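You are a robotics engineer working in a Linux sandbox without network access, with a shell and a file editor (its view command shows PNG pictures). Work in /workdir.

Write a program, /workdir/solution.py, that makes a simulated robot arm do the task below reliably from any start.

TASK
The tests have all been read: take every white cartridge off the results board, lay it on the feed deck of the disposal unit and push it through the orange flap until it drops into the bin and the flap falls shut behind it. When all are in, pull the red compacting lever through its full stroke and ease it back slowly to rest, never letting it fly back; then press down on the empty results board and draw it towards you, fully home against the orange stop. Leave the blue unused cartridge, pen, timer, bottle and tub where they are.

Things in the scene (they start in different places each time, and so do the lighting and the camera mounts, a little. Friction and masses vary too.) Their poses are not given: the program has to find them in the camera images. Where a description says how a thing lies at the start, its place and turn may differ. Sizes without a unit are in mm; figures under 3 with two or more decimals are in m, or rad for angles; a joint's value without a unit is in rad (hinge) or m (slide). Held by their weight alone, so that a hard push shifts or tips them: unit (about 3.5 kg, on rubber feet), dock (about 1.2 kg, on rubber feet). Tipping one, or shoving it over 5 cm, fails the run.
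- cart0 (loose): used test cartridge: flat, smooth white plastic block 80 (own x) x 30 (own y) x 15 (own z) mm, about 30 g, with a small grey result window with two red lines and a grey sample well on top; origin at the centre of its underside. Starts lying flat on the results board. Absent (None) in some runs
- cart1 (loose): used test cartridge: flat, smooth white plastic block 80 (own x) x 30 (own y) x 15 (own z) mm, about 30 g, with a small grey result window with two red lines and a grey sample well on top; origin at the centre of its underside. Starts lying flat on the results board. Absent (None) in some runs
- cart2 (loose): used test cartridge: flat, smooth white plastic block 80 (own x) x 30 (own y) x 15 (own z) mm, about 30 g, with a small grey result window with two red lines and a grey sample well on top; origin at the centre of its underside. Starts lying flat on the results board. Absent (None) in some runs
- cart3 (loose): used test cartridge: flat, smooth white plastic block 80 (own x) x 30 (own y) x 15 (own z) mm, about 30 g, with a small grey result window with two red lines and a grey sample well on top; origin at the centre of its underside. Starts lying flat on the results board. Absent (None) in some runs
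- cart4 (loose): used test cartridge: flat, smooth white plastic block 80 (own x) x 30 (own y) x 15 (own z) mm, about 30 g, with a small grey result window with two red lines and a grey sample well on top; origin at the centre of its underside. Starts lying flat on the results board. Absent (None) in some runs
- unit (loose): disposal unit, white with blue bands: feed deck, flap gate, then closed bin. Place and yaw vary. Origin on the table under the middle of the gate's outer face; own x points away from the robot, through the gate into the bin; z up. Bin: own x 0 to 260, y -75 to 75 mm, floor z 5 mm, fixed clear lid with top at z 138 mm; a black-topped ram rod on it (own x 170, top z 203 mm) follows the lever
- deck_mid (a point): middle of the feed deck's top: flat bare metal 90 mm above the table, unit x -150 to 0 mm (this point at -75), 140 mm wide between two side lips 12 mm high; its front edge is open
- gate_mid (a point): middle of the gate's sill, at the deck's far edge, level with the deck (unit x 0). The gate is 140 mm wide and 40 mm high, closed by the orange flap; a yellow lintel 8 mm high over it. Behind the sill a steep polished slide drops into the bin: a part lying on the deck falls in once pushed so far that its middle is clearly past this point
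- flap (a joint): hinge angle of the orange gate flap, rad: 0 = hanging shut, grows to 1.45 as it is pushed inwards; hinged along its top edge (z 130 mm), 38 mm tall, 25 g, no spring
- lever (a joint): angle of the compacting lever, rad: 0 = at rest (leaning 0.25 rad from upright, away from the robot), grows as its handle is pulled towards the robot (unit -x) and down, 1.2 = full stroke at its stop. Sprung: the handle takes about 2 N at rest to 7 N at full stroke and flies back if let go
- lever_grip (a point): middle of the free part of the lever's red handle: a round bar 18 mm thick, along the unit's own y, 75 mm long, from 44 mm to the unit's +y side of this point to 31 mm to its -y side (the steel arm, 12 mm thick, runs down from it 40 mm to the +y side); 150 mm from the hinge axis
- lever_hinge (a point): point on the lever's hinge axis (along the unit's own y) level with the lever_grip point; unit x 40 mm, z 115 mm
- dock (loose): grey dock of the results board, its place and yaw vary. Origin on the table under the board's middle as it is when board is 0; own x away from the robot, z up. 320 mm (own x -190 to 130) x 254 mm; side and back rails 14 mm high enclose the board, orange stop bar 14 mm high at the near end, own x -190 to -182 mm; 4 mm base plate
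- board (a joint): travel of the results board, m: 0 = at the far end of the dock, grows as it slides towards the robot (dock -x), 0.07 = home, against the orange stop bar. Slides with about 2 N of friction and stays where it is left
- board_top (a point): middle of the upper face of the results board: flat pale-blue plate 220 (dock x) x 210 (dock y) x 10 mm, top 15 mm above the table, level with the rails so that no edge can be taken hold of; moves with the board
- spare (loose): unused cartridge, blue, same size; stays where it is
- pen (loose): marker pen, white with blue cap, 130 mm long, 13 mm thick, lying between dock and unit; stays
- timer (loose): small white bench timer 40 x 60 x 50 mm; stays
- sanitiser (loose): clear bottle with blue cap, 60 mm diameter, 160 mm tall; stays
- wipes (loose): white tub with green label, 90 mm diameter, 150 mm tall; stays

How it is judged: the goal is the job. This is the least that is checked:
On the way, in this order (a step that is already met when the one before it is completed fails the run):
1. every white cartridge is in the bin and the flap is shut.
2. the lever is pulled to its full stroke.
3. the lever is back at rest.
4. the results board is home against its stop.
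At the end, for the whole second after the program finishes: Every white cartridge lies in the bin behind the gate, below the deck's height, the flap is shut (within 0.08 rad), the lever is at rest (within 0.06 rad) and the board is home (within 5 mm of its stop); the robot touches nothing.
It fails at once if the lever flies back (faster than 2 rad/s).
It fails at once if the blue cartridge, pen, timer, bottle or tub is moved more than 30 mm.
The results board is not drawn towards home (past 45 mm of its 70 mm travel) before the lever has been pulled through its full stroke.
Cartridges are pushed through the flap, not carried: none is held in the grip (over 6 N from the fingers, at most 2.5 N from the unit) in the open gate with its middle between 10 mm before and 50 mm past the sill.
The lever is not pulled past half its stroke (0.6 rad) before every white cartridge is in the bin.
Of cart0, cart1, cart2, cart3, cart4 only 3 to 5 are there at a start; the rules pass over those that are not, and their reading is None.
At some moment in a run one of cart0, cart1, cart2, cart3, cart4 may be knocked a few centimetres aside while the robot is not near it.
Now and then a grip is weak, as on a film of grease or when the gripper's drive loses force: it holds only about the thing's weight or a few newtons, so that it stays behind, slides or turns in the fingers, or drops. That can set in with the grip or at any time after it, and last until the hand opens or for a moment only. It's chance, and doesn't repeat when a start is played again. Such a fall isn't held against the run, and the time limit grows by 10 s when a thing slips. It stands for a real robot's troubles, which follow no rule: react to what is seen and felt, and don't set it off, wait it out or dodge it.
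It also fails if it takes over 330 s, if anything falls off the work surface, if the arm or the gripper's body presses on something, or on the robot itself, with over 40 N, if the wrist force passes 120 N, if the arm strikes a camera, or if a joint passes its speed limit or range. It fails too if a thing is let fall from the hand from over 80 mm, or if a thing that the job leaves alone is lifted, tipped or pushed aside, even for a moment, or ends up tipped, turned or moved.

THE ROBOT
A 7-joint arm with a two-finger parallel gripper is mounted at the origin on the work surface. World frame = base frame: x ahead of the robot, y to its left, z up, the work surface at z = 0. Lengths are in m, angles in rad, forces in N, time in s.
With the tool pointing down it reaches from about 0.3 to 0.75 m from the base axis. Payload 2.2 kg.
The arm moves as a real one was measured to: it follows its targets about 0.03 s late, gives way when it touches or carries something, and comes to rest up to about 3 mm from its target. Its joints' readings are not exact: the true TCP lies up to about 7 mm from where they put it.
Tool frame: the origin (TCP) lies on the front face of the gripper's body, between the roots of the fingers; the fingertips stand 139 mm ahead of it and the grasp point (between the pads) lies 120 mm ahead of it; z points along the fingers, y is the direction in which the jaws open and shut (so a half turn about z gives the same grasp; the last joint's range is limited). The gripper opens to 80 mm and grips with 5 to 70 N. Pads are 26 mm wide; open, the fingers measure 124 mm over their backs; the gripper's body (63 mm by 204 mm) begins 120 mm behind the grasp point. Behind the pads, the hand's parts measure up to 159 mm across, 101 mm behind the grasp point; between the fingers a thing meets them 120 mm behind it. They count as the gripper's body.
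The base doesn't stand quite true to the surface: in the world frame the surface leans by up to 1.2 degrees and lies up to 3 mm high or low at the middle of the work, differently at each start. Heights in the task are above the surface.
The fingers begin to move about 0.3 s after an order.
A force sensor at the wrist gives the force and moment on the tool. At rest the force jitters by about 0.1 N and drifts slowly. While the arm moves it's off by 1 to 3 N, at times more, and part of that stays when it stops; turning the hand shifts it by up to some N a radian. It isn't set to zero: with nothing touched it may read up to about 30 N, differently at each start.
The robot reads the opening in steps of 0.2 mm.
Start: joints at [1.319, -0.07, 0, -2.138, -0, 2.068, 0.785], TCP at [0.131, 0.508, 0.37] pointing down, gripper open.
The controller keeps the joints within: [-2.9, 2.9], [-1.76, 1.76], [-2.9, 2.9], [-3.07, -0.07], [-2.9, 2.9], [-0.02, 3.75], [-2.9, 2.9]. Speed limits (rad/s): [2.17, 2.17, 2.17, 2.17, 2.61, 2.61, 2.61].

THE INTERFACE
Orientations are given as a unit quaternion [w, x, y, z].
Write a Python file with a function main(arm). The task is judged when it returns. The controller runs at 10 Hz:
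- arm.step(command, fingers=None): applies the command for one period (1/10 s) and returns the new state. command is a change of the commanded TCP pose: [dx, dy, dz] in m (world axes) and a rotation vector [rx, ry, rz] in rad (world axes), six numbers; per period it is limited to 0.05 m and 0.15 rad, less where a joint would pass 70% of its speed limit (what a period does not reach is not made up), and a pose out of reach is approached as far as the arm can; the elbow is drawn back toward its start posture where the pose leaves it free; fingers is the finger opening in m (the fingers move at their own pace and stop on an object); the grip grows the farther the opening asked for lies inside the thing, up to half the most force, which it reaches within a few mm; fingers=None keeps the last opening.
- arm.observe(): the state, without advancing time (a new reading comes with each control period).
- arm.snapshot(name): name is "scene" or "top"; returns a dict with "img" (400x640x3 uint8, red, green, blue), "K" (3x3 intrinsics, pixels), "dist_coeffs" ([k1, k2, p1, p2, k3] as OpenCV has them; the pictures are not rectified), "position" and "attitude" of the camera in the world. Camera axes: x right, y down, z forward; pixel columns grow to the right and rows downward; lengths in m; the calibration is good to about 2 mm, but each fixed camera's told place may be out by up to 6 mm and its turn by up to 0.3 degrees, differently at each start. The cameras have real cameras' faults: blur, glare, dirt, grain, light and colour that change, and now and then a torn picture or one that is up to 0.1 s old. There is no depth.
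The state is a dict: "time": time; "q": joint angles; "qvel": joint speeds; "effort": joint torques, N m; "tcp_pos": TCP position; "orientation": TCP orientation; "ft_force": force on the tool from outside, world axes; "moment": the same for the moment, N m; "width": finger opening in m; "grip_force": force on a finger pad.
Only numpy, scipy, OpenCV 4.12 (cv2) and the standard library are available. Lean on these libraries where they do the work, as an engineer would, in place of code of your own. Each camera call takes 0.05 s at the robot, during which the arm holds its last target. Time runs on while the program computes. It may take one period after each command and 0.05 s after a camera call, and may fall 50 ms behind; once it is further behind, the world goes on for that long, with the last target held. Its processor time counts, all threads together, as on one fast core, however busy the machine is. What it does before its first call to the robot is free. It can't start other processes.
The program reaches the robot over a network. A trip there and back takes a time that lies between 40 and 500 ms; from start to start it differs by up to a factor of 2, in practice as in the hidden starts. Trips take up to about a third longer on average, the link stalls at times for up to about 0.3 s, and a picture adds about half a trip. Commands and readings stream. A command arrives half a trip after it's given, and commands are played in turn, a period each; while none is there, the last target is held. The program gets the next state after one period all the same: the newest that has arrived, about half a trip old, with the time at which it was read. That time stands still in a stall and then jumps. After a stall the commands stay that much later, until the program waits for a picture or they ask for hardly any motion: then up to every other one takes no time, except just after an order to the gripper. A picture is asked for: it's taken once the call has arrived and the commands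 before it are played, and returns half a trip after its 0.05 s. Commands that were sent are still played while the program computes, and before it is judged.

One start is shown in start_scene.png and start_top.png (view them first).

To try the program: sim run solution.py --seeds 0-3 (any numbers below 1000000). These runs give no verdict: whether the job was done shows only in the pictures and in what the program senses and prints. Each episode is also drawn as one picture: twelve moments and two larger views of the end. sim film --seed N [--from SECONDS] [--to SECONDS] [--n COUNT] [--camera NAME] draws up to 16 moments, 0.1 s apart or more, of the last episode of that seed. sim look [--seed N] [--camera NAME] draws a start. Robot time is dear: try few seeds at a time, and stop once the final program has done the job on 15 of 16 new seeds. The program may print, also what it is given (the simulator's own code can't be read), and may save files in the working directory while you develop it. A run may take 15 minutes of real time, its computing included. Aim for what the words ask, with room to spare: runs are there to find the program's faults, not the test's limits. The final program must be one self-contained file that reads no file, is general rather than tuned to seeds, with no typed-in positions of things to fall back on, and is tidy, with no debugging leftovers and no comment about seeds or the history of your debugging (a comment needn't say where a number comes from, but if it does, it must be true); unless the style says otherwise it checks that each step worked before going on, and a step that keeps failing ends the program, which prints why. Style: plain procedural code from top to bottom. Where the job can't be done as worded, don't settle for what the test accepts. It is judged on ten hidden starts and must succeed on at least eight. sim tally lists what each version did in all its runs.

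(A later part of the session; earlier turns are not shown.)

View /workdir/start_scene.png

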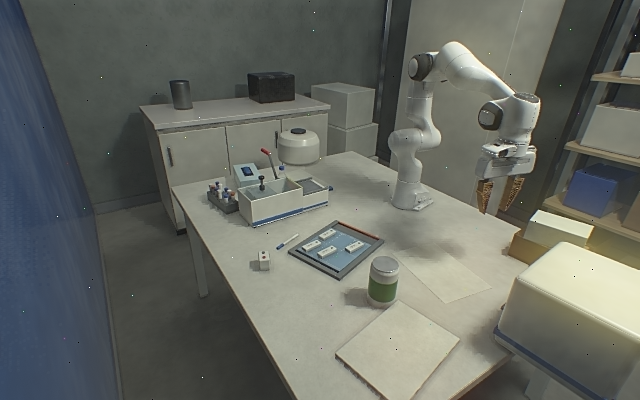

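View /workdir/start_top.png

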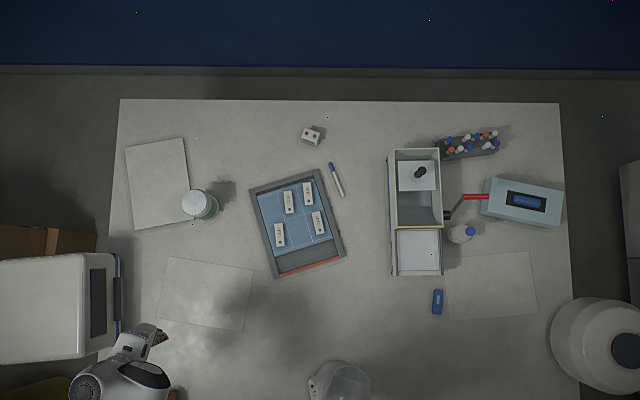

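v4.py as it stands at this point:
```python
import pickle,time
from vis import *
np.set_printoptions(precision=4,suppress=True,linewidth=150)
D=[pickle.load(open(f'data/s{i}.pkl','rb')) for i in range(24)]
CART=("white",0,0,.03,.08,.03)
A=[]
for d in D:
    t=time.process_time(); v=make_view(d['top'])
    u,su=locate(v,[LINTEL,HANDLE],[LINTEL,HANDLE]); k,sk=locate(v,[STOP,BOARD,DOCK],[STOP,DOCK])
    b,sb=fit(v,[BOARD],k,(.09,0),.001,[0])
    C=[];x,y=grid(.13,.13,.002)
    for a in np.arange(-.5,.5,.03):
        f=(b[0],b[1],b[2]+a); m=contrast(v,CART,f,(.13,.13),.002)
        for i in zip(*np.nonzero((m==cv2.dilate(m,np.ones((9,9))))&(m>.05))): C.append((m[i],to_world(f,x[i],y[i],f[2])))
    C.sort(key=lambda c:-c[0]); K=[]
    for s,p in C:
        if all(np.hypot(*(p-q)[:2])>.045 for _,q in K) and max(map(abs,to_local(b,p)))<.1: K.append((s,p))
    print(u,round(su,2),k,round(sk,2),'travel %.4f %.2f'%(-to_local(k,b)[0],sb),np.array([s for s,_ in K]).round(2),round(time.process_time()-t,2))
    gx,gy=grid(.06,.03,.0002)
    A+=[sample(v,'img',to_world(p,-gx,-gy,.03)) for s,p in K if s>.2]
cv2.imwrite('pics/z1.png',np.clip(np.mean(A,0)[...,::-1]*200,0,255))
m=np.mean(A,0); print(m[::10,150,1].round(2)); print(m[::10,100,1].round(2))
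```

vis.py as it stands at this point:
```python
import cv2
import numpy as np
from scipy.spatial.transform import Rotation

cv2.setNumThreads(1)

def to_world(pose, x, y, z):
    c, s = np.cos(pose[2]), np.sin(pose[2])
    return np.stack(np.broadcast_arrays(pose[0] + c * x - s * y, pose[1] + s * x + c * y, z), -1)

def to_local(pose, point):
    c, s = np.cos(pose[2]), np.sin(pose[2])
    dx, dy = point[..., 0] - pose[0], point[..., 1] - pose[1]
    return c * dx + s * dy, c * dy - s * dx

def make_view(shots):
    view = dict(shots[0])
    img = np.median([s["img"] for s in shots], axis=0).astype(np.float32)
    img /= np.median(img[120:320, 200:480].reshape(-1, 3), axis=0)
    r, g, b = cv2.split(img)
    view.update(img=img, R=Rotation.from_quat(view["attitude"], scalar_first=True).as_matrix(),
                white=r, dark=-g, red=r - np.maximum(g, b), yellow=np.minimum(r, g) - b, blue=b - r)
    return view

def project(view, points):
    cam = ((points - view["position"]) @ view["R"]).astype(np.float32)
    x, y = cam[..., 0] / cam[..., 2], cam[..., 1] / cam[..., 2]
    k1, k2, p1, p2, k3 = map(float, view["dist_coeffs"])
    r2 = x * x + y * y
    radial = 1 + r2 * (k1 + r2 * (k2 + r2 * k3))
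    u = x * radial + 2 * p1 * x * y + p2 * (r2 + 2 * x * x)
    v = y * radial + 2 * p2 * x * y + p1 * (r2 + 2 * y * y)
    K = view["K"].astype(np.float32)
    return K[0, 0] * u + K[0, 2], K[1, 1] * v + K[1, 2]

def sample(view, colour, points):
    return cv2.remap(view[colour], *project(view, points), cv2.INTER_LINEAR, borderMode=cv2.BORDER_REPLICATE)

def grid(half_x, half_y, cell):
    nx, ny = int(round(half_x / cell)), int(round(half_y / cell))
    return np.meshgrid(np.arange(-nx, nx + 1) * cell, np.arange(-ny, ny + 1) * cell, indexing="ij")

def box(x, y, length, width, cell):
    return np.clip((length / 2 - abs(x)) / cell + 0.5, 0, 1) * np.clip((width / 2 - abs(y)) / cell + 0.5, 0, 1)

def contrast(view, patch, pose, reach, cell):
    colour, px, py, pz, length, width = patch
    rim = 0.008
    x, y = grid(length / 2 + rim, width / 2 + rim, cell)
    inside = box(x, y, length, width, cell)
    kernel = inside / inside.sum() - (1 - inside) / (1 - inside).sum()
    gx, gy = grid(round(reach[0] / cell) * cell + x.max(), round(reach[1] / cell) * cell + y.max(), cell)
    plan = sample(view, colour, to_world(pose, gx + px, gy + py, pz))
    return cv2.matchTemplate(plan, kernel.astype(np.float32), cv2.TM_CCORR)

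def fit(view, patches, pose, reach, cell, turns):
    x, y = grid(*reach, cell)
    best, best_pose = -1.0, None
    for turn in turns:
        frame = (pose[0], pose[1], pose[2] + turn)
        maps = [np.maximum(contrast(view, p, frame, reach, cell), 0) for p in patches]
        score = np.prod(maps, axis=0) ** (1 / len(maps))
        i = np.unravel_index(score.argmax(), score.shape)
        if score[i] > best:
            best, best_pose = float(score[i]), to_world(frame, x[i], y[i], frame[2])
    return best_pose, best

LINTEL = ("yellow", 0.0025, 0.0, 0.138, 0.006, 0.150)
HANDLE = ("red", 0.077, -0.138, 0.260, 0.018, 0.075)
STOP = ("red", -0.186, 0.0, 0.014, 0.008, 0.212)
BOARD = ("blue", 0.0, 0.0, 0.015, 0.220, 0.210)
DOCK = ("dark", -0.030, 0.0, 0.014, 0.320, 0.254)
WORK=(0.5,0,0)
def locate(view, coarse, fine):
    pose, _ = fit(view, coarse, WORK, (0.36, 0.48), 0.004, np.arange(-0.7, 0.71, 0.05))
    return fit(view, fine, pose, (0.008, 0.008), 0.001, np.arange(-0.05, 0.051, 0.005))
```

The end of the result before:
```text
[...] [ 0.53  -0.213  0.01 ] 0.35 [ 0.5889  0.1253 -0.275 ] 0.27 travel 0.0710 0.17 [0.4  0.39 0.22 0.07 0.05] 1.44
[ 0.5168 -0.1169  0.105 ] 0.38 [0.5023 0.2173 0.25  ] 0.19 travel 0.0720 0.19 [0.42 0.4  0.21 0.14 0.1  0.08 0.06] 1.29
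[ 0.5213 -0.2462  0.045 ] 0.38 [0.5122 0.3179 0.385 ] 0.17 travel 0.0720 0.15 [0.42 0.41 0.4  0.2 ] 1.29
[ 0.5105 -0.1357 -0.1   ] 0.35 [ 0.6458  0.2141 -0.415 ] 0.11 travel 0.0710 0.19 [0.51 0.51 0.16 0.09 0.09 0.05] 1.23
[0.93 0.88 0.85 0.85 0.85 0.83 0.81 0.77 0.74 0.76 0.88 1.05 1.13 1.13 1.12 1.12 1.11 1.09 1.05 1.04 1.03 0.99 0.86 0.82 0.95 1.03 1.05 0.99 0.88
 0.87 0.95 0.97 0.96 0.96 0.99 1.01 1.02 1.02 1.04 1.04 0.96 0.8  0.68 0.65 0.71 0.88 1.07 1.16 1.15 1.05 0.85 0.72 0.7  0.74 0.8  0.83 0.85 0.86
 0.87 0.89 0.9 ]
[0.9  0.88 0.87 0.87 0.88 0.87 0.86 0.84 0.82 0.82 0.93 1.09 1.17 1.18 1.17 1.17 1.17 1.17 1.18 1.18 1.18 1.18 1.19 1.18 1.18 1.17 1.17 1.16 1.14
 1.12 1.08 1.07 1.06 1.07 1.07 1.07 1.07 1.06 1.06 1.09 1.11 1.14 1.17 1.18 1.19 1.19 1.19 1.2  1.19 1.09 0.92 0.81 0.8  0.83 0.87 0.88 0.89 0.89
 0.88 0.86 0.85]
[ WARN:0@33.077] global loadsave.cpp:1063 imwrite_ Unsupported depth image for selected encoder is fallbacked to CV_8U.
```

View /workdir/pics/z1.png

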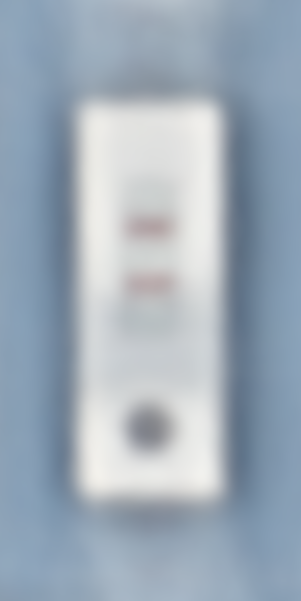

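```bash
cd /workdir; cat > v5.py <<'E'
import pickle,time
from vis import *
np.set_printoptions(precision=4,suppress=True,linewidth=150)
T=[]
for i in (0,5,8,9):
    d=pickle.load(open(f'data/s{i}.pkl','rb')); v=make_view(d['top'])
    k,sk=locate(v,[STOP,BOARD,DOCK],[STOP,DOCK]); b,sb=fit(v,[BOARD],k,(.09,0),.001,[0])
    print(k,b,to_local(k,b)); print(contrast(v,BOARD,k,(.09,0),.001).ravel()[::10])
    gx,gy=grid(.25,.2,.001); o=np.clip(sample(v,'img',to_world(k,-gx,-gy,.014))[...,::-1]*170,0,255).astype(np.uint8).copy()
    cv2.rectangle(o,(200-127,250-130),(200+127,250+190),(0,255,0))
    T.append(np.vstack([o,cv2.cvtColor(np.clip(sample(v,'blue',to_world(k,-gx,-gy,.014))*400+50,0,255).astype(np.uint8),cv2.COLOR_GRAY2BGR)]))
cv2.imwrite('pics/z1.png',np.hstack(T))
E
python3 v5.py; cat vis.py | sed -n 1,200p | md5sum; python3 v4.py 2>&1 | head -24
```

View /workdir/pics/z1.png

```text
[0.6    0.1949 0.09  ] [0.5292 0.1885 0.09  ] (np.float64(-0.071), np.float64(1.214306433183765e-17))
[0.035  0.0468 0.189  0.041  0.05   0.0532 0.0553 0.0541 0.0596 0.0481 0.0329 0.0389 0.0413 0.0354 0.0289 0.0233 0.0192 0.0153 0.0107]
[0.596 0.334 0.005] [0.524  0.3336 0.005 ] (np.float64(-0.07200000000000004), np.float64(1.9678269430611905e-17))
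[0.0364 0.0477 0.1535 0.0536 0.0652 0.0717 0.0776 0.083  0.1122 0.0831 0.0676 0.0775 0.0919 0.0975 0.0936 0.0878 0.0843 0.0792 0.073 ]
[ 0.5317  0.1926 -0.065 ] [ 0.4608  0.1972 -0.065 ] (np.float64(-0.07100000000000002), np.float64(-1.1275702593849246e-17))
[0.0598 0.0709 0.1738 0.0746 0.0824 0.0886 0.0921 0.0908 0.1322 0.0904 0.0845 0.0921 0.0949 0.0886 0.0829 0.0756 0.0667 0.0589 0.0512]
[ 0.4914  0.1975 -0.16  ] [ 0.4204  0.2089 -0.16  ] (np.float64(-0.07200000000000001), np.float64(1.734723475976807e-18))
[0.0416 0.0546 0.143  0.0498 0.0579 0.0581 0.0609 0.0575 0.0471 0.0842 0.0452 0.0614 0.0689 0.0689 0.0628 0.0576 0.0516 0.0463 0.0353]
81c3564f2b1d5ab57da18dac9a6b5941  -
[ WARN:0@34.076] global loadsave.cpp:1063 imwrite_ Unsupported depth image for selected encoder is fallbacked to CV_8U.
[ 0.5389 -0.1135 -0.12  ] 0.48 [0.6    0.1949 0.09  ] 0.17 travel 0.0710 0.20 [0.37 0.07 0.07 0.06 0.06 0.05] 1.23
[ 0.5263 -0.1421  0.12  ] 0.49 [ 0.5476  0.1507 -0.28  ] 0.17 travel 0.0730 0.17 [0.47 0.46 0.25 0.15 0.12 0.07] 1.24
[ 0.5466 -0.1843  0.09  ] 0.38 [ 0.6029  0.1477 -0.355 ] 0.24 travel 0.0710 0.16 [0.59 0.56 0.32 0.11 0.09 0.09 0.05] 1.33
[ 0.4707 -0.2147  0.05  ] 0.39 [0.5134 0.2759 0.285 ] 0.14 travel 0.0720 0.17 [0.55 0.52 0.27 0.14 0.12 0.11 0.09] 1.28
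[ 0.5693 -0.1507 -0.1   ] 0.39 [0.585 0.242 0.02 ] 0.23 travel 0.0720 0.17 [0.37 0.36 0.19 0.05] 1.36
[ 0.588 -0.018 -0.02 ] 0.41 [0.596 0.334 0.005] 0.21 travel 0.0720 0.16 [0.52 0.49 0.44 0.32 0.07 0.06 0.05] 1.33
[ 0.5587 -0.1481 -0.045 ] 0.41 [ 0.6025  0.2195 -0.25  ] 0.24 travel 0.0710 0.20 [0.39 0.24 0.06 0.06 0.06 0.05] 1.34
[ 0.5712 -0.1388 -0.07  ] 0.41 [0.5957 0.209  0.035 ] 0.21 travel 0.0720 0.22 [0.52 0.23 0.13 0.12 0.12 0.12] 1.37
[ 0.547 -0.115  0.01 ] 0.45 [ 0.5317  0.1926 -0.065 ] 0.2 travel 0.0710 0.18 [0.55 0.34 0.17 0.17 0.14 0.08 0.07 0.06] 1.36
[ 0.5017 -0.1532  0.075 ] 0.36 [ 0.4914  0.1975 -0.16  ] 0.15 travel 0.0720 0.15 [0.41 0.37 0.19 0.19 0.18 0.1  0.05] 1.27
[ 0.5202 -0.1809  0.085 ] 0.48 [ 0.5533  0.1892 -0.375 ] 0.07 travel 0.0740 0.13 [0.59 0.56 0.32 0.22 0.1  0.08 0.06 0.05] 1.32
[ 0.45   -0.2282 -0.115 ] 0.28 [ 0.536  0.145 -0.025] 0.17 travel 0.0720 0.16 [0.35 0.17 0.1  0.06] 1.3
[ 0.6165 -0.061  -0.075 ] 0.44 [0.5243 0.3154 0.365 ] 0.18 travel 0.0720 0.17 [0.51 0.18 0.16 0.14 0.13 0.12 0.09 0.08 0.08 0.06] 1.29
[ 0.5675 -0.1325 -0.055 ] 0.4 [ 0.579  0.156 -0.005] 0.22 travel 0.0710 0.12 [0.48 0.47 0.46 0.28 0.08 0.06] 1.34
[ 0.4835 -0.2358  0.09  ] 0.34 [0.5026 0.2905 0.355 ] 0.17 travel 0.0710 0.15 [0.49 0.46 0.44 0.28 0.2  0.07 0.06] 1.4
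[ 0.4897 -0.1326 -0.11  ] 0.38 [ 0.5032  0.1616 -0.185 ] 0.18 travel 0.0710 0.19 [0.46 0.13 0.09 0.08 0.06 0.06 0.06 0.05] 1.28
[ 0.4537 -0.2398  0.11  ] 0.44 [0.6237 0.121  0.085 ] 0.18 travel 0.0720 0.16 [0.53 0.51 0.5  0.31 0.1  0.07] 1.33
[ 0.5385 -0.1111 -0.04  ] 0.41 [0.5059 0.2761 0.39  ] 0.17 travel 0.0720 0.17 [0.49 0.48 0.48 0.29 0.21 0.13 0.06] 1.34
[ 0.547 -0.182  0.005] 0.37 [ 0.5616  0.2302 -0.065 ] 0.2 travel 0.0720 0.21 [0.43 0.4  0.2  0.17 0.06 0.06 0.06 0.05] 1.32
[ 0.5738 -0.0154 -0.11  ] 0.38 [0.5759 0.3959 0.185 ] 0.18 travel 0.0720 0.13 [0.47 0.46 0.16 0.13 0.11] 1.39
[ 0.53  -0.213  0.01 ] 0.35 [ 0.5889  0.1253 -0.275 ] 0.27 travel 0.0710 0.17 [0.4  0.39 0.22 0.07 0.05] 1.38
[ 0.5168 -0.1169  0.105 ] 0.38 [0.5023 0.2173 0.25  ] 0.19 travel 0.0720 0.19 [0.42 0.4  0.21 0.14 0.1  0.08 0.06] 1.28
[ 0.5213 -0.2462  0.045 ] 0.38 [0.5122 0.3179 0.385 ] 0.17 travel 0.0720 0.15 [0.42 0.41 0.4  0.2 ] 1.39
```

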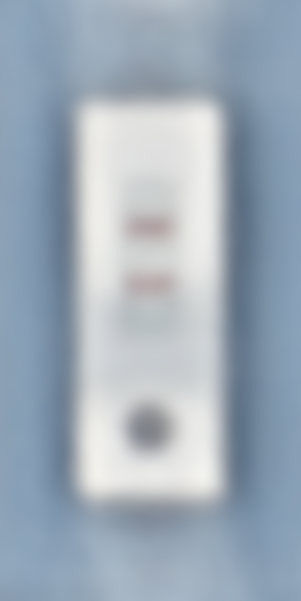

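```bash
cd /workdir; sed -i 's/blue=b - r)/blue=np.maximum(b - r, 0))/' vis.py; python3 v4.py 2>&1 | head -25; python3 v5.py
```

View /workdir/pics/z1.png

```text
[ WARN:0@35.461] global loadsave.cpp:1063 imwrite_ Unsupported depth image for selected encoder is fallbacked to CV_8U.
[ 0.5389 -0.1135 -0.12  ] 0.48 [0.6    0.1949 0.09  ] 0.17 travel 0.0050 0.07 [0.37 0.23 0.2  0.08 0.07 0.07 0.06] 1.27
[ 0.5263 -0.1421  0.12  ] 0.49 [ 0.5476  0.1507 -0.28  ] 0.17 travel 0.0070 0.14 [0.53 0.5  0.47 0.45 0.12 0.11 0.07 0.06] 1.33
[ 0.5466 -0.1843  0.09  ] 0.38 [ 0.6029  0.1477 -0.355 ] 0.24 travel -0.0000 0.08 [0.59 0.59 0.56 0.12 0.11 0.09 0.06 0.06] 1.47
[ 0.4707 -0.2147  0.05  ] 0.39 [0.5134 0.2759 0.285 ] 0.14 travel 0.0020 0.08 [0.55 0.52 0.51 0.51 0.26 0.12 0.11 0.1  0.09] 1.31
[ 0.5693 -0.1507 -0.1   ] 0.39 [0.585 0.242 0.02 ] 0.23 travel 0.0100 0.12 [0.45 0.37 0.35 0.17 0.08 0.07 0.05] 1.39
[ 0.588 -0.018 -0.02 ] 0.41 [0.596 0.334 0.005] 0.21 travel 0.0070 0.12 [0.51 0.49 0.48 0.44 0.31 0.08 0.07 0.07 0.05] 1.37
[ 0.5587 -0.1481 -0.045 ] 0.41 [ 0.6025  0.2195 -0.25  ] 0.24 travel -0.0000 0.12 [0.42 0.41 0.39 0.06 0.06 0.06 0.05] 1.41
[ 0.5712 -0.1388 -0.07  ] 0.41 [0.5957 0.209  0.035 ] 0.21 travel 0.0070 0.16 [0.51 0.5  0.5  0.22 0.12 0.12 0.12 0.11] 1.41
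[ 0.547 -0.115  0.01 ] 0.45 [ 0.5317  0.1926 -0.065 ] 0.2 travel 0.0090 0.13 [0.55 0.55 0.17 0.17 0.15 0.14 0.1  0.1  0.08 0.08 0.07] 1.39
[ 0.5017 -0.1532  0.075 ] 0.36 [ 0.4914  0.1975 -0.16  ] 0.15 travel 0.0010 0.08 [0.41 0.41 0.4  0.37 0.36 0.19 0.19 0.1  0.07 0.06 0.06 0.05] 1.33
[ 0.5202 -0.1809  0.085 ] 0.48 [ 0.5533  0.1892 -0.375 ] 0.07 travel 0.0080 0.09 [0.6  0.59 0.59 0.56 0.3  0.13 0.11 0.1  0.08 0.06] 1.38
[ 0.45   -0.2282 -0.115 ] 0.28 [ 0.536  0.145 -0.025] 0.17 travel 0.0100 0.11 [0.35 0.3  0.27 0.12 0.06] 1.27
[ 0.6165 -0.061  -0.075 ] 0.44 [0.5243 0.3154 0.365 ] 0.18 travel 0.0010 0.10 [0.53 0.51 0.19 0.17 0.13 0.12 0.12 0.09 0.08 0.08 0.08 0.06 0.05] 1.36
[ 0.5675 -0.1325 -0.055 ] 0.4 [ 0.579  0.156 -0.005] 0.22 travel 0.0090 0.07 [0.52 0.49 0.46 0.46 0.27 0.08 0.07 0.06 0.06 0.06 0.05] 1.39
[ 0.4835 -0.2358  0.09  ] 0.34 [0.5026 0.2905 0.355 ] 0.17 travel 0.0050 0.06 [0.49 0.45 0.44 0.44 0.42 0.2  0.1  0.08 0.07] 1.4
[ 0.4897 -0.1326 -0.11  ] 0.38 [ 0.5032  0.1616 -0.185 ] 0.18 travel 0.0040 0.13 [0.46 0.45 0.11 0.09 0.08 0.06 0.06 0.05] 1.37
[ 0.4537 -0.2398  0.11  ] 0.44 [0.6237 0.121  0.085 ] 0.18 travel 0.0100 0.08 [0.53 0.52 0.51 0.5  0.26 0.11 0.1  0.1  0.06 0.06 0.06] 1.42
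[ 0.5385 -0.1111 -0.04  ] 0.41 [0.5173 0.2462 0.375 ] 0.24 travel 0.0070 0.06 [0.51 0.49 0.48 0.48 0.47 0.28 0.21 0.13 0.1  0.09] 1.36
[ 0.547 -0.182  0.005] 0.37 [ 0.5616  0.2302 -0.065 ] 0.2 travel 0.0090 0.13 [0.43 0.43 0.39 0.38 0.17 0.09 0.07 0.06 0.06] 1.34
[ 0.5738 -0.0154 -0.11  ] 0.38 [0.5759 0.3959 0.185 ] 0.18 travel 0.0040 0.10 [0.47 0.47 0.16 0.14 0.13 0.12 0.08 0.06] 1.36
[ 0.53  -0.213  0.01 ] 0.35 [ 0.5889  0.1253 -0.275 ] 0.27 travel 0.0060 0.10 [0.48 0.4  0.4  0.2  0.11 0.1  0.09 0.07 0.05] 1.32
[ 0.5168 -0.1169  0.105 ] 0.38 [0.5023 0.2173 0.25  ] 0.19 travel 0.0030 0.14 [0.42 0.41 0.41 0.4  0.14 0.12 0.1  0.09 0.06] 1.37
[ 0.5213 -0.2462  0.045 ] 0.38 [0.5122 0.3179 0.385 ] 0.17 travel 0.0010 0.10 [0.43 0.42 0.41 0.41 0.18 0.08] 1.41
[ 0.5105 -0.1357 -0.1   ] 0.35 [ 0.6459  0.2141 -0.415 ] 0.11 travel 0.0060 0.16 [0.52 0.5  0.5  0.12 0.12 0.12 0.09 0.09] 1.31
[0.6    0.1949 0.09  ] [0.595  0.1945 0.09  ] (np.float64(-0.0049999999999999515), np.float64(-1.3660947373317356e-17))
[0.0452 0.0487 0.0513 0.0412 0.0502 0.0535 0.0555 0.0543 0.0598 0.0483 0.0332 0.0353 0.0349 0.028  0.021  0.0157 0.0118 0.0085 0.005 ]
[0.596 0.334 0.005] [0.589 0.334 0.005] (np.float64(-0.00699999999999999), np.float64(2.4970531285056774e-17))
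[0.0408 0.0468 0.0535 0.0527 0.0644 0.0709 0.0766 0.0827 0.1119 0.0828 0.0673 0.0735 0.0853 0.0874 0.0838 0.0796 0.0753 0.0706 0.0661]
[ 0.5317  0.1926 -0.065 ] [ 0.5227  0.1932 -0.065 ] (np.float64(-0.008999999999999947), np.float64(3.2526065174565133e-18))
[0.0672 0.071  0.0788 0.0719 0.0799 0.086  0.0895 0.0889 0.1302 0.0885 0.0826 0.0895 0.0917 0.0856 0.08   0.0727 0.0643 0.0567 0.0495]
[ 0.4914  0.1975 -0.16  ] [ 0.4904  0.1976 -0.16  ] (np.float64(-0.0010000000000000085), np.float64(-1.7076184216646695e-18))
[0.0459 0.0487 0.0524 0.046  0.0522 0.0532 0.0559 0.0521 0.0425 0.0777 0.0417 0.051  0.0624 0.0632 0.0582 0.0533 0.0474 0.0422 0.0323]
```

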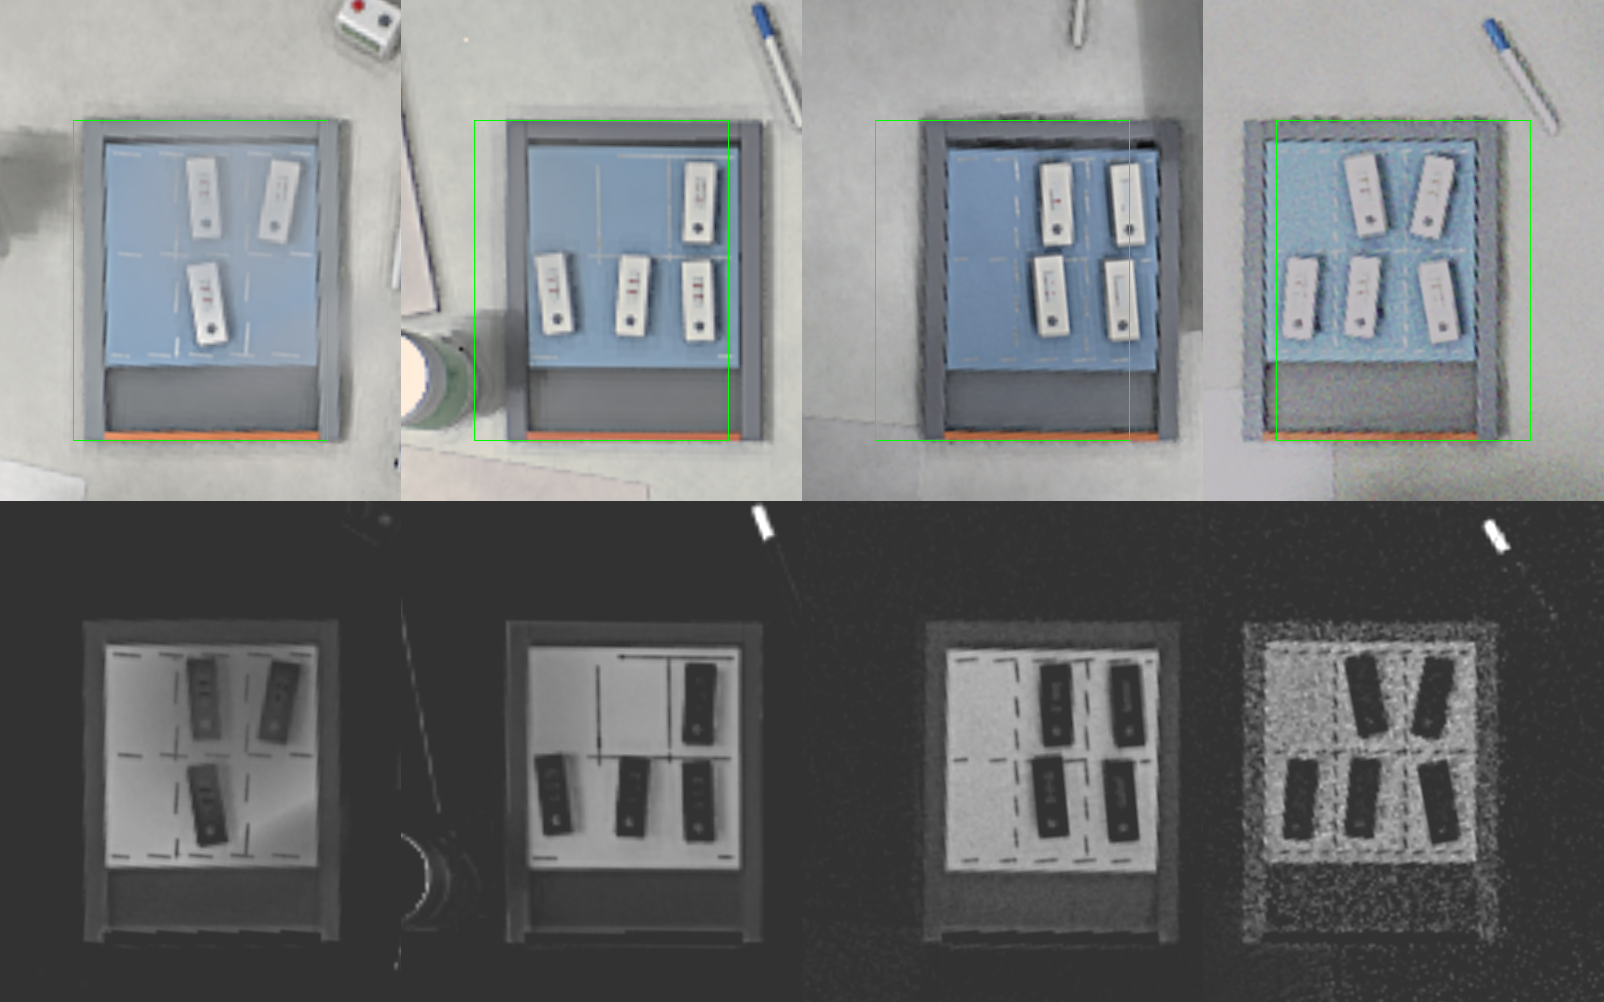

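```bash
cd /workdir; python3 - <<'E'
s=open('vis.py').read()
s=s[:s.index('def locate')]+'''def locate(view, patches):
    pose, _ = fit(view, patches, WORK, (0.36, 0.48), 0.004, np.arange(-0.7, 0.71, 0.05))
    pose, _ = fit(view, patches, pose, (0.02, 0.10), 0.002, np.arange(-0.06, 0.061, 0.015))
    return fit(view, patches, pose, (0.006, 0.008), 0.001, np.arange(-0.02, 0.021, 0.004))

CART=("white",0,0,.03,.08,.03)
WELL=("dark",-.025,0,.03,.009,.009)
def carts_on(v,b):
    C=[];x,y=grid(.13,.13,.002)
    for a in np.arange(-.5,.5,.03):
        f=(b[0],b[1],b[2]+a); m=np.sqrt(np.maximum(contrast(v,CART,f,(.13,.13),.002),0)*np.maximum(contrast(v,WELL,f,(.13,.13),.002),0))
        for i in zip(*np.nonzero((m==cv2.dilate(m,np.ones((9,9))))&(m>.05))): C.append((m[i],to_world(f,x[i],y[i],f[2])))
    C.sort(key=lambda c:-c[0]); K=[]
    for s,p in C:
        if all(np.hypot(*(p-q)[:2])>.045 for _,q in K) and max(map(abs,to_local(b,p)))<.1: K.append((s,p))
    return K
'''
s=s.replace('BOARD = ("blue", 0.0,','BOARD = ("blue", 0.0,')
open('vis.py','w').write(s)
E
cat > v4.py <<'E'
import pickle,time
from vis import *
np.set_printoptions(precision=4,suppress=True,linewidth=150)
for i in range(24):
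    d=pickle.load(open(f'data/s{i}.pkl','rb'))
    t=time.process_time(); v=make_view(d['top'])
    u,su=locate(v,[LINTEL,HANDLE]); k,sk=locate(v,[STOP,DOCK])
    b,sb=fit(v,[BOARD],k,(.09,0),.001,[0]); K=carts_on(v,b)
    print(i,u,round(su,2),k,round(sk,2),'travel %.4f %.2f'%(-to_local(k,b)[0],sb),np.array([s for s,_ in K]).round(2),round(time.process_time()-t,2))
E
python3 v4.py
cat > mot.py <<'E'
FINGER = 0.139
DT = 0.1
goal = {}
def down(yaw, lean=0.0, toward=0.0):
    axis = np.array([np.sin(toward), -np.cos(toward), 0.0])
    return Rotation.from_rotvec(lean * axis) * Rotation.from_euler("xz", [np.pi, yaw])
def attitude(state):
    return Rotation.from_quat(state["orientation"], scalar_first=True)
def tip(state):
    return state["tcp_pos"] + attitude(state).apply([0, 0, FINGER])
def command(arm, point, rot, fingers=None):
    shift = point - rot.apply([0, 0, FINGER]) - (goal["tip"] - goal["rot"].apply([0, 0, FINGER]))
    turn = (rot * goal["rot"].inv()).as_rotvec()
    goal.update(tip=np.array(point), rot=rot)
    return arm.step(np.r_[shift, turn], fingers)
def wait(arm, seconds, fingers=None):
    return [arm.step(np.zeros(6), fingers if i==0 else None) for i in range(round(seconds / DT))]
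def move(arm, point, rot=None, speed=0.25, fingers=None):
    start, start_rot = goal["tip"], goal["rot"]
    turn = np.zeros(3) if rot is None else (rot * start_rot.inv()).as_rotvec()
    length = np.linalg.norm(point - start)
    n = int(max(length / speed, np.linalg.norm(turn) / 0.6, np.sqrt(length / 0.15), 0.2) / DT) + 1
    for i in range(1, n + 1):
        s = (1 - np.cos(np.pi * i / n)) / 2
        command(arm, start + s * (point - start), Rotation.from_rotvec(s * turn) * start_rot, fingers if i == 1 else None)
def touch(arm, direction, reach, speed=0.015, force=4.0):
    zero = np.mean([s["ft_force"] for s in wait(arm, 0.4)[-2:]], axis=0)
    for _ in range(int(reach / speed / DT)):
        state = command(arm, goal["tip"] + np.array(direction) * speed * DT, goal["rot"])
        if (zero - state["ft_force"]) @ direction > force:
            s=wait(arm,0.4)[-1]
            print('touch',tip(state),tip(s),goal['tip'],s['ft_force']-zero)
            return tip(s)
E
cat > log.py <<'E'
import pickle
np.set_printoptions(precision=4,suppress=True,linewidth=150)
class Rec:
    def __init__(s,a): s.a=a; s.L=[]; s.S=[]
    def observe(s): return s.a.observe()
    def step(s,c,fingers=None):
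        r=s.a.step(c,fingers); s.L.append(dict(r,goal=np.array(goal['tip']))); return r
    def snapshot(s,n):
        r=s.a.snapshot(n); s.S.append(dict(r,name=n,time=s.a.observe()['time'])); return r
_main=main
def main(arm):
    r=Rec(arm)
    try: _main(r)
    finally:
        tag='%08d'%(abs(int([x for x in r.S if x['name']=='top'][0]['position'][0]*1e9))%10**8)
        pickle.dump((r.L,r.S),open('data/r_%s.pkl'%tag,'wb')); print('log',tag)
E
cat > e1.py <<'E'
def look(arm,n='top'): return make_view([arm.snapshot(n) for _ in range(3)])
def main(arm):
    s=arm.observe(); goal.update(tip=tip(s),rot=attitude(s))
    v=look(arm); look(arm,'scene'); u,_=locate(v,[LINTEL,HANDLE]); k,_=locate(v,[STOP,DOCK]); K=[p for s,p in carts_on(v,k) if s>.2]
    ex=np.array([np.cos(u[2]),np.sin(u[2]),0]); ey=np.array([-ex[1],ex[0],0]); ez=np.array([0,0,1.])
    move(arm,np.array([.33,.25,.24]),down(.6))
    move(arm,to_world(u,-.06,0,.22),down(u[2]),fingers=.07)
    move(arm,to_world(u,-.06,0,.112))
    z=touch(arm,-ez,.04)[2]
    move(arm,to_world(u,-.06,0,z+.004))
    a=touch(arm,ey,.06); print(to_local(u,a))
    move(arm,to_world(u,-.06,0,z+.004))
    b=touch(arm,-ey,.06); print(to_local(u,b))
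    y=to_local(u,(a+b)/2)[1]
    move(arm,to_world(u,-.04,y,z+.004),fingers=.01); wait(arm,1)
    c=touch(arm,ex,.06); print(to_local(u,c)); look(arm,'scene')
    off=ex*(to_local(u,c)[0]+.013)+ey*y; print('off',off,z)
    u=u+off
    move(arm,to_world(u,-.06,0,z+.01)); move(arm,to_world(u,-.06,0,.17))
    for p,lane in zip(K[:2],(-.03,.03)):
        p=p+off
        move(arm,to_world(p,0,0,.17),down(p[2]),fingers=.052); move(arm,to_world(p,0,0,.045))
        t=touch(arm,-ez,.05); move(arm,to_world(p,0,0,t[2]+.003)); s=wait(arm,1,0.02)[-1]; print(s['width'],s['grip_force'])
        move(arm,to_world(p,0,0,.16)); move(arm,to_world(u,-.06,lane,.16),down(u[2])); move(arm,to_world(u,-.06,lane,z+.015))
        touch(arm,-ez,.03); move(arm,to_world(u,-.06,lane,z+.004)); wait(arm,.8,.045)
        move(arm,to_world(u,-.13,lane,z+.005),speed=.1); wait(arm,.8,.01); look(arm,'scene'); look(arm)
        if lane>0:
            move(arm,to_world(u,-.13,lane,.22)); move(arm,np.array([.2,-.3,.22]));wait(arm,.3); look(arm,'scene'); look(arm)
            move(arm,to_world(u,-.13,lane,.22));move(arm,to_world(u,-.13,lane,z+.005))
        print('push',arm.observe()['time'])
        move(arm,to_world(u,-.018,lane,z+.005),speed=.05); wait(arm,.5); look(arm,'scene')
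        move(arm,to_world(u,-.06,lane,z+.02)); move(arm,to_world(u,-.1,lane,.2))
    move(arm,np.array([.2,-.3,.22]));wait(arm,.3); look(arm,'scene'); look(arm)
E
cat vis.py mot.py e1.py log.py > dev.py; time sim run dev.py --seeds 1
```

```text
0 [ 0.5389 -0.1135 -0.119 ] 0.48 [0.6027 0.1681 0.089 ] 0.2 travel 0.0060 0.05 [0.4  0.22 0.19 0.1  0.07 0.07 0.06 0.06 0.05 0.05] 0.92
1 [ 0.5263 -0.1421  0.119 ] 0.49 [ 0.5476  0.1507 -0.278 ] 0.17 travel 0.0070 0.14 [0.51 0.5  0.48 0.43 0.15 0.14 0.14 0.1  0.09 0.05] 0.89
2 [ 0.5466 -0.1843  0.092 ] 0.38 [ 0.6029  0.1477 -0.354 ] 0.24 travel -0.0000 0.08 [0.57 0.56 0.55 0.18 0.17 0.11 0.1  0.09 0.09 0.06] 0.94
3 [ 0.4707 -0.2147  0.05  ] 0.39 [0.5147 0.2711 0.28  ] 0.15 travel 0.0020 0.08 [0.52 0.49 0.49 0.47 0.21 0.11 0.1  0.09 0.07 0.06] 1.03
4 [ 0.5693 -0.1507 -0.1   ] 0.39 [0.585 0.242 0.023] 0.23 travel 0.0100 0.12 [0.43 0.39 0.37 0.1  0.1  0.09] 0.93
5 [ 0.588 -0.018 -0.019] 0.41 [0.596 0.287 0.   ] 0.25 travel 0.0070 0.10 [0.49 0.49 0.47 0.45 0.15 0.15 0.14 0.14 0.11 0.11 0.09 0.08 0.07] 1.07
6 [ 0.5587 -0.1481 -0.046 ] 0.41 [ 0.6025  0.2195 -0.25  ] 0.24 travel -0.0000 0.12 [0.4  0.4  0.39 0.14 0.09 0.06] 1.02
7 [ 0.5712 -0.1388 -0.069 ] 0.41 [0.5957 0.2081 0.035 ] 0.21 travel 0.0070 0.16 [0.5  0.5  0.49 0.17 0.11 0.1  0.08 0.07] 1.14
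8 [ 0.547 -0.114  0.008] 0.45 [ 0.5322  0.1926 -0.069 ] 0.2 travel 0.0100 0.13 [0.49 0.48 0.13 0.12 0.08 0.08 0.07 0.06 0.06 0.06 0.05] 0.98
9 [ 0.5017 -0.1532  0.076 ] 0.36 [ 0.494   0.2143 -0.161 ] 0.16 travel 0.0010 0.05 [0.34 0.33 0.32 0.32 0.3  0.13 0.12 0.1  0.1  0.1  0.09 0.08 0.07 0.06] 1.05
10 [ 0.5202 -0.1809  0.085 ] 0.48 [ 0.5556  0.199  -0.346 ] 0.09 travel 0.0070 0.09 [0.57 0.57 0.54 0.53 0.18 0.17 0.15 0.1  0.07 0.06] 1.04
11 [ 0.45   -0.2282 -0.115 ] 0.28 [ 0.5359  0.145  -0.023 ] 0.17 travel 0.0100 0.11 [0.36 0.26 0.24 0.11 0.07 0.06 0.06] 1.06
12 [ 0.6165 -0.061  -0.078 ] 0.44 [0.5243 0.3154 0.361 ] 0.18 travel 0.0010 0.10 [0.51 0.5  0.18 0.12 0.1  0.09 0.08 0.08 0.07 0.06 0.06] 1.01
13 [ 0.5675 -0.1325 -0.054 ] 0.4 [ 0.579  0.151 -0.007] 0.23 travel 0.0090 0.07 [0.48 0.47 0.46 0.45 0.15 0.13 0.12 0.12 0.08 0.07 0.07] 1.1
14 [ 0.4835 -0.2358  0.089 ] 0.34 [0.5056 0.282  0.35  ] 0.18 travel 0.0050 0.07 [0.46 0.44 0.42 0.41 0.39 0.17 0.17 0.16 0.14 0.08 0.08] 1.02
15 [ 0.4897 -0.1326 -0.108 ] 0.38 [ 0.5002  0.1469 -0.185 ] 0.18 travel 0.0040 0.08 [0.45 0.44 0.44 0.14 0.13 0.08 0.06 0.05] 1.11
16 [ 0.4537 -0.2398  0.111 ] 0.44 [0.6227 0.1289 0.089 ] 0.2 travel 0.0100 0.08 [0.51 0.49 0.48 0.47 0.14 0.14 0.13 0.11 0.11 0.08 0.08 0.07 0.06] 1.02
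17 [ 0.5385 -0.1111 -0.039 ] 0.41 [0.5202 0.2395 0.372 ] 0.26 travel 0.0070 0.05 [0.48 0.47 0.47 0.46 0.45 0.15 0.14 0.14 0.13 0.11 0.11 0.1  0.08] 0.99
18 [ 0.547 -0.183  0.008] 0.37 [ 0.5615  0.2302 -0.061 ] 0.2 travel 0.0090 0.13 [0.41 0.4  0.39 0.37 0.13 0.11 0.06 0.05] 0.92
19 [ 0.5738 -0.0155 -0.112 ] 0.38 [0.583  0.3556 0.185 ] 0.18 travel 0.0030 0.07 [0.49 0.48 0.47 0.46 0.15 0.13 0.13 0.13 0.09 0.08] 0.94
20 [ 0.53  -0.212  0.007] 0.35 [ 0.5899  0.1257 -0.276 ] 0.27 travel 0.0070 0.09 [0.44 0.41 0.41 0.14 0.11 0.1  0.1  0.06 0.06 0.05] 1.04
21 [ 0.5168 -0.1169  0.104 ] 0.38 [0.5023 0.2173 0.246 ] 0.19 travel 0.0030 0.14 [0.41 0.39 0.39 0.38 0.13 0.09 0.07 0.05 0.05] 1.04
22 [ 0.5214 -0.2463  0.043 ] 0.38 [0.518 0.304 0.389] 0.19 travel 0.0020 0.06 [0.45 0.45 0.42 0.41 0.39 0.1  0.1  0.09 0.07] 0.98
23 [ 0.5105 -0.1357 -0.1   ] 0.35 [ 0.6459  0.2141 -0.415 ] 0.11 travel 0.0060 0.16 [0.49 0.48 0.48 0.15 0.15 0.09 0.07 0.07 0.07 0.06 0.06] 1.04
seed 1: ran (70.72 s, 0.67 s of it while the program computed)
  peaks (forces smoothed over 0.04 s; joint_speed as a share of its limit): {'wrist_N': 9.8, 'joint_speed': 0.48}
  printed:
    touch [ 0.4663 -0.1489  0.0935] [ 0.4663 -0.1489  0.0934] [ 0.4667 -0.1492  0.091 ] [-1.3597  0.083   5.3238]
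    touch [ 0.4645 -0.124   0.0977] [ 0.4644 -0.1239  0.0979] [ 0.4634 -0.1209  0.0974] [ 0.7558 -4.6982  0.2979]
    (np.float64(-0.059286287106358665), np.float64(0.025433074862653147))
    touch [ 0.4705 -0.1839  0.0979] [ 0.4705 -0.184   0.098 ] [ 0.4715 -0.1894  0.0974] [-1.2873  6.0805  1.5645]
    (np.float64(-0.060360173646483266), np.float64(-0.035010862563641276))
    touch [ 0.5177 -0.1472  0.0977] [ 0.5176 -0.1472  0.0978] [ 0.5229 -0.1473  0.0974] [-6.978  -0.5178  2.5796]
    (np.float64(-0.009213365854968517), np.float64(-0.004010218581113101))
    off [ 0.0043 -0.0043  0.    ] 0.09344777970966803
    touch [0.6002 0.1337 0.0173] [0.6002 0.1337 0.0171] [0.6004 0.1336 0.0135] [-1.6694 -0.5283  6.732 ]
    0.027798000000000003 34.979369044303894
    touch [ 0.4746 -0.183   0.0962] [ 0.4749 -0.1831  0.096 ] [ 0.4746 -0.1833  0.0919] [-1.0355  0.2637  7.4315]
    push 36.4583
    touch [0.5759 0.068  0.0175] [0.5759 0.068  0.0172] [0.5761 0.0678 0.0135] [-2.0363  0.1571  7.3653]
    0.027798000000000003 35.000015795230865
    touch [ 0.4675 -0.1235  0.0959] [ 0.468  -0.1236  0.0958] [ 0.4675 -0.1237  0.0904] [-1.5503  0.0001 10.0582]
    push 62.1917
    log 88623762
seed 1 drawn, picture: /workdir/pics/film_25_1.png
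1 run

real	2m1.162s
user	0m0.048s
sys	0m0.008s
```

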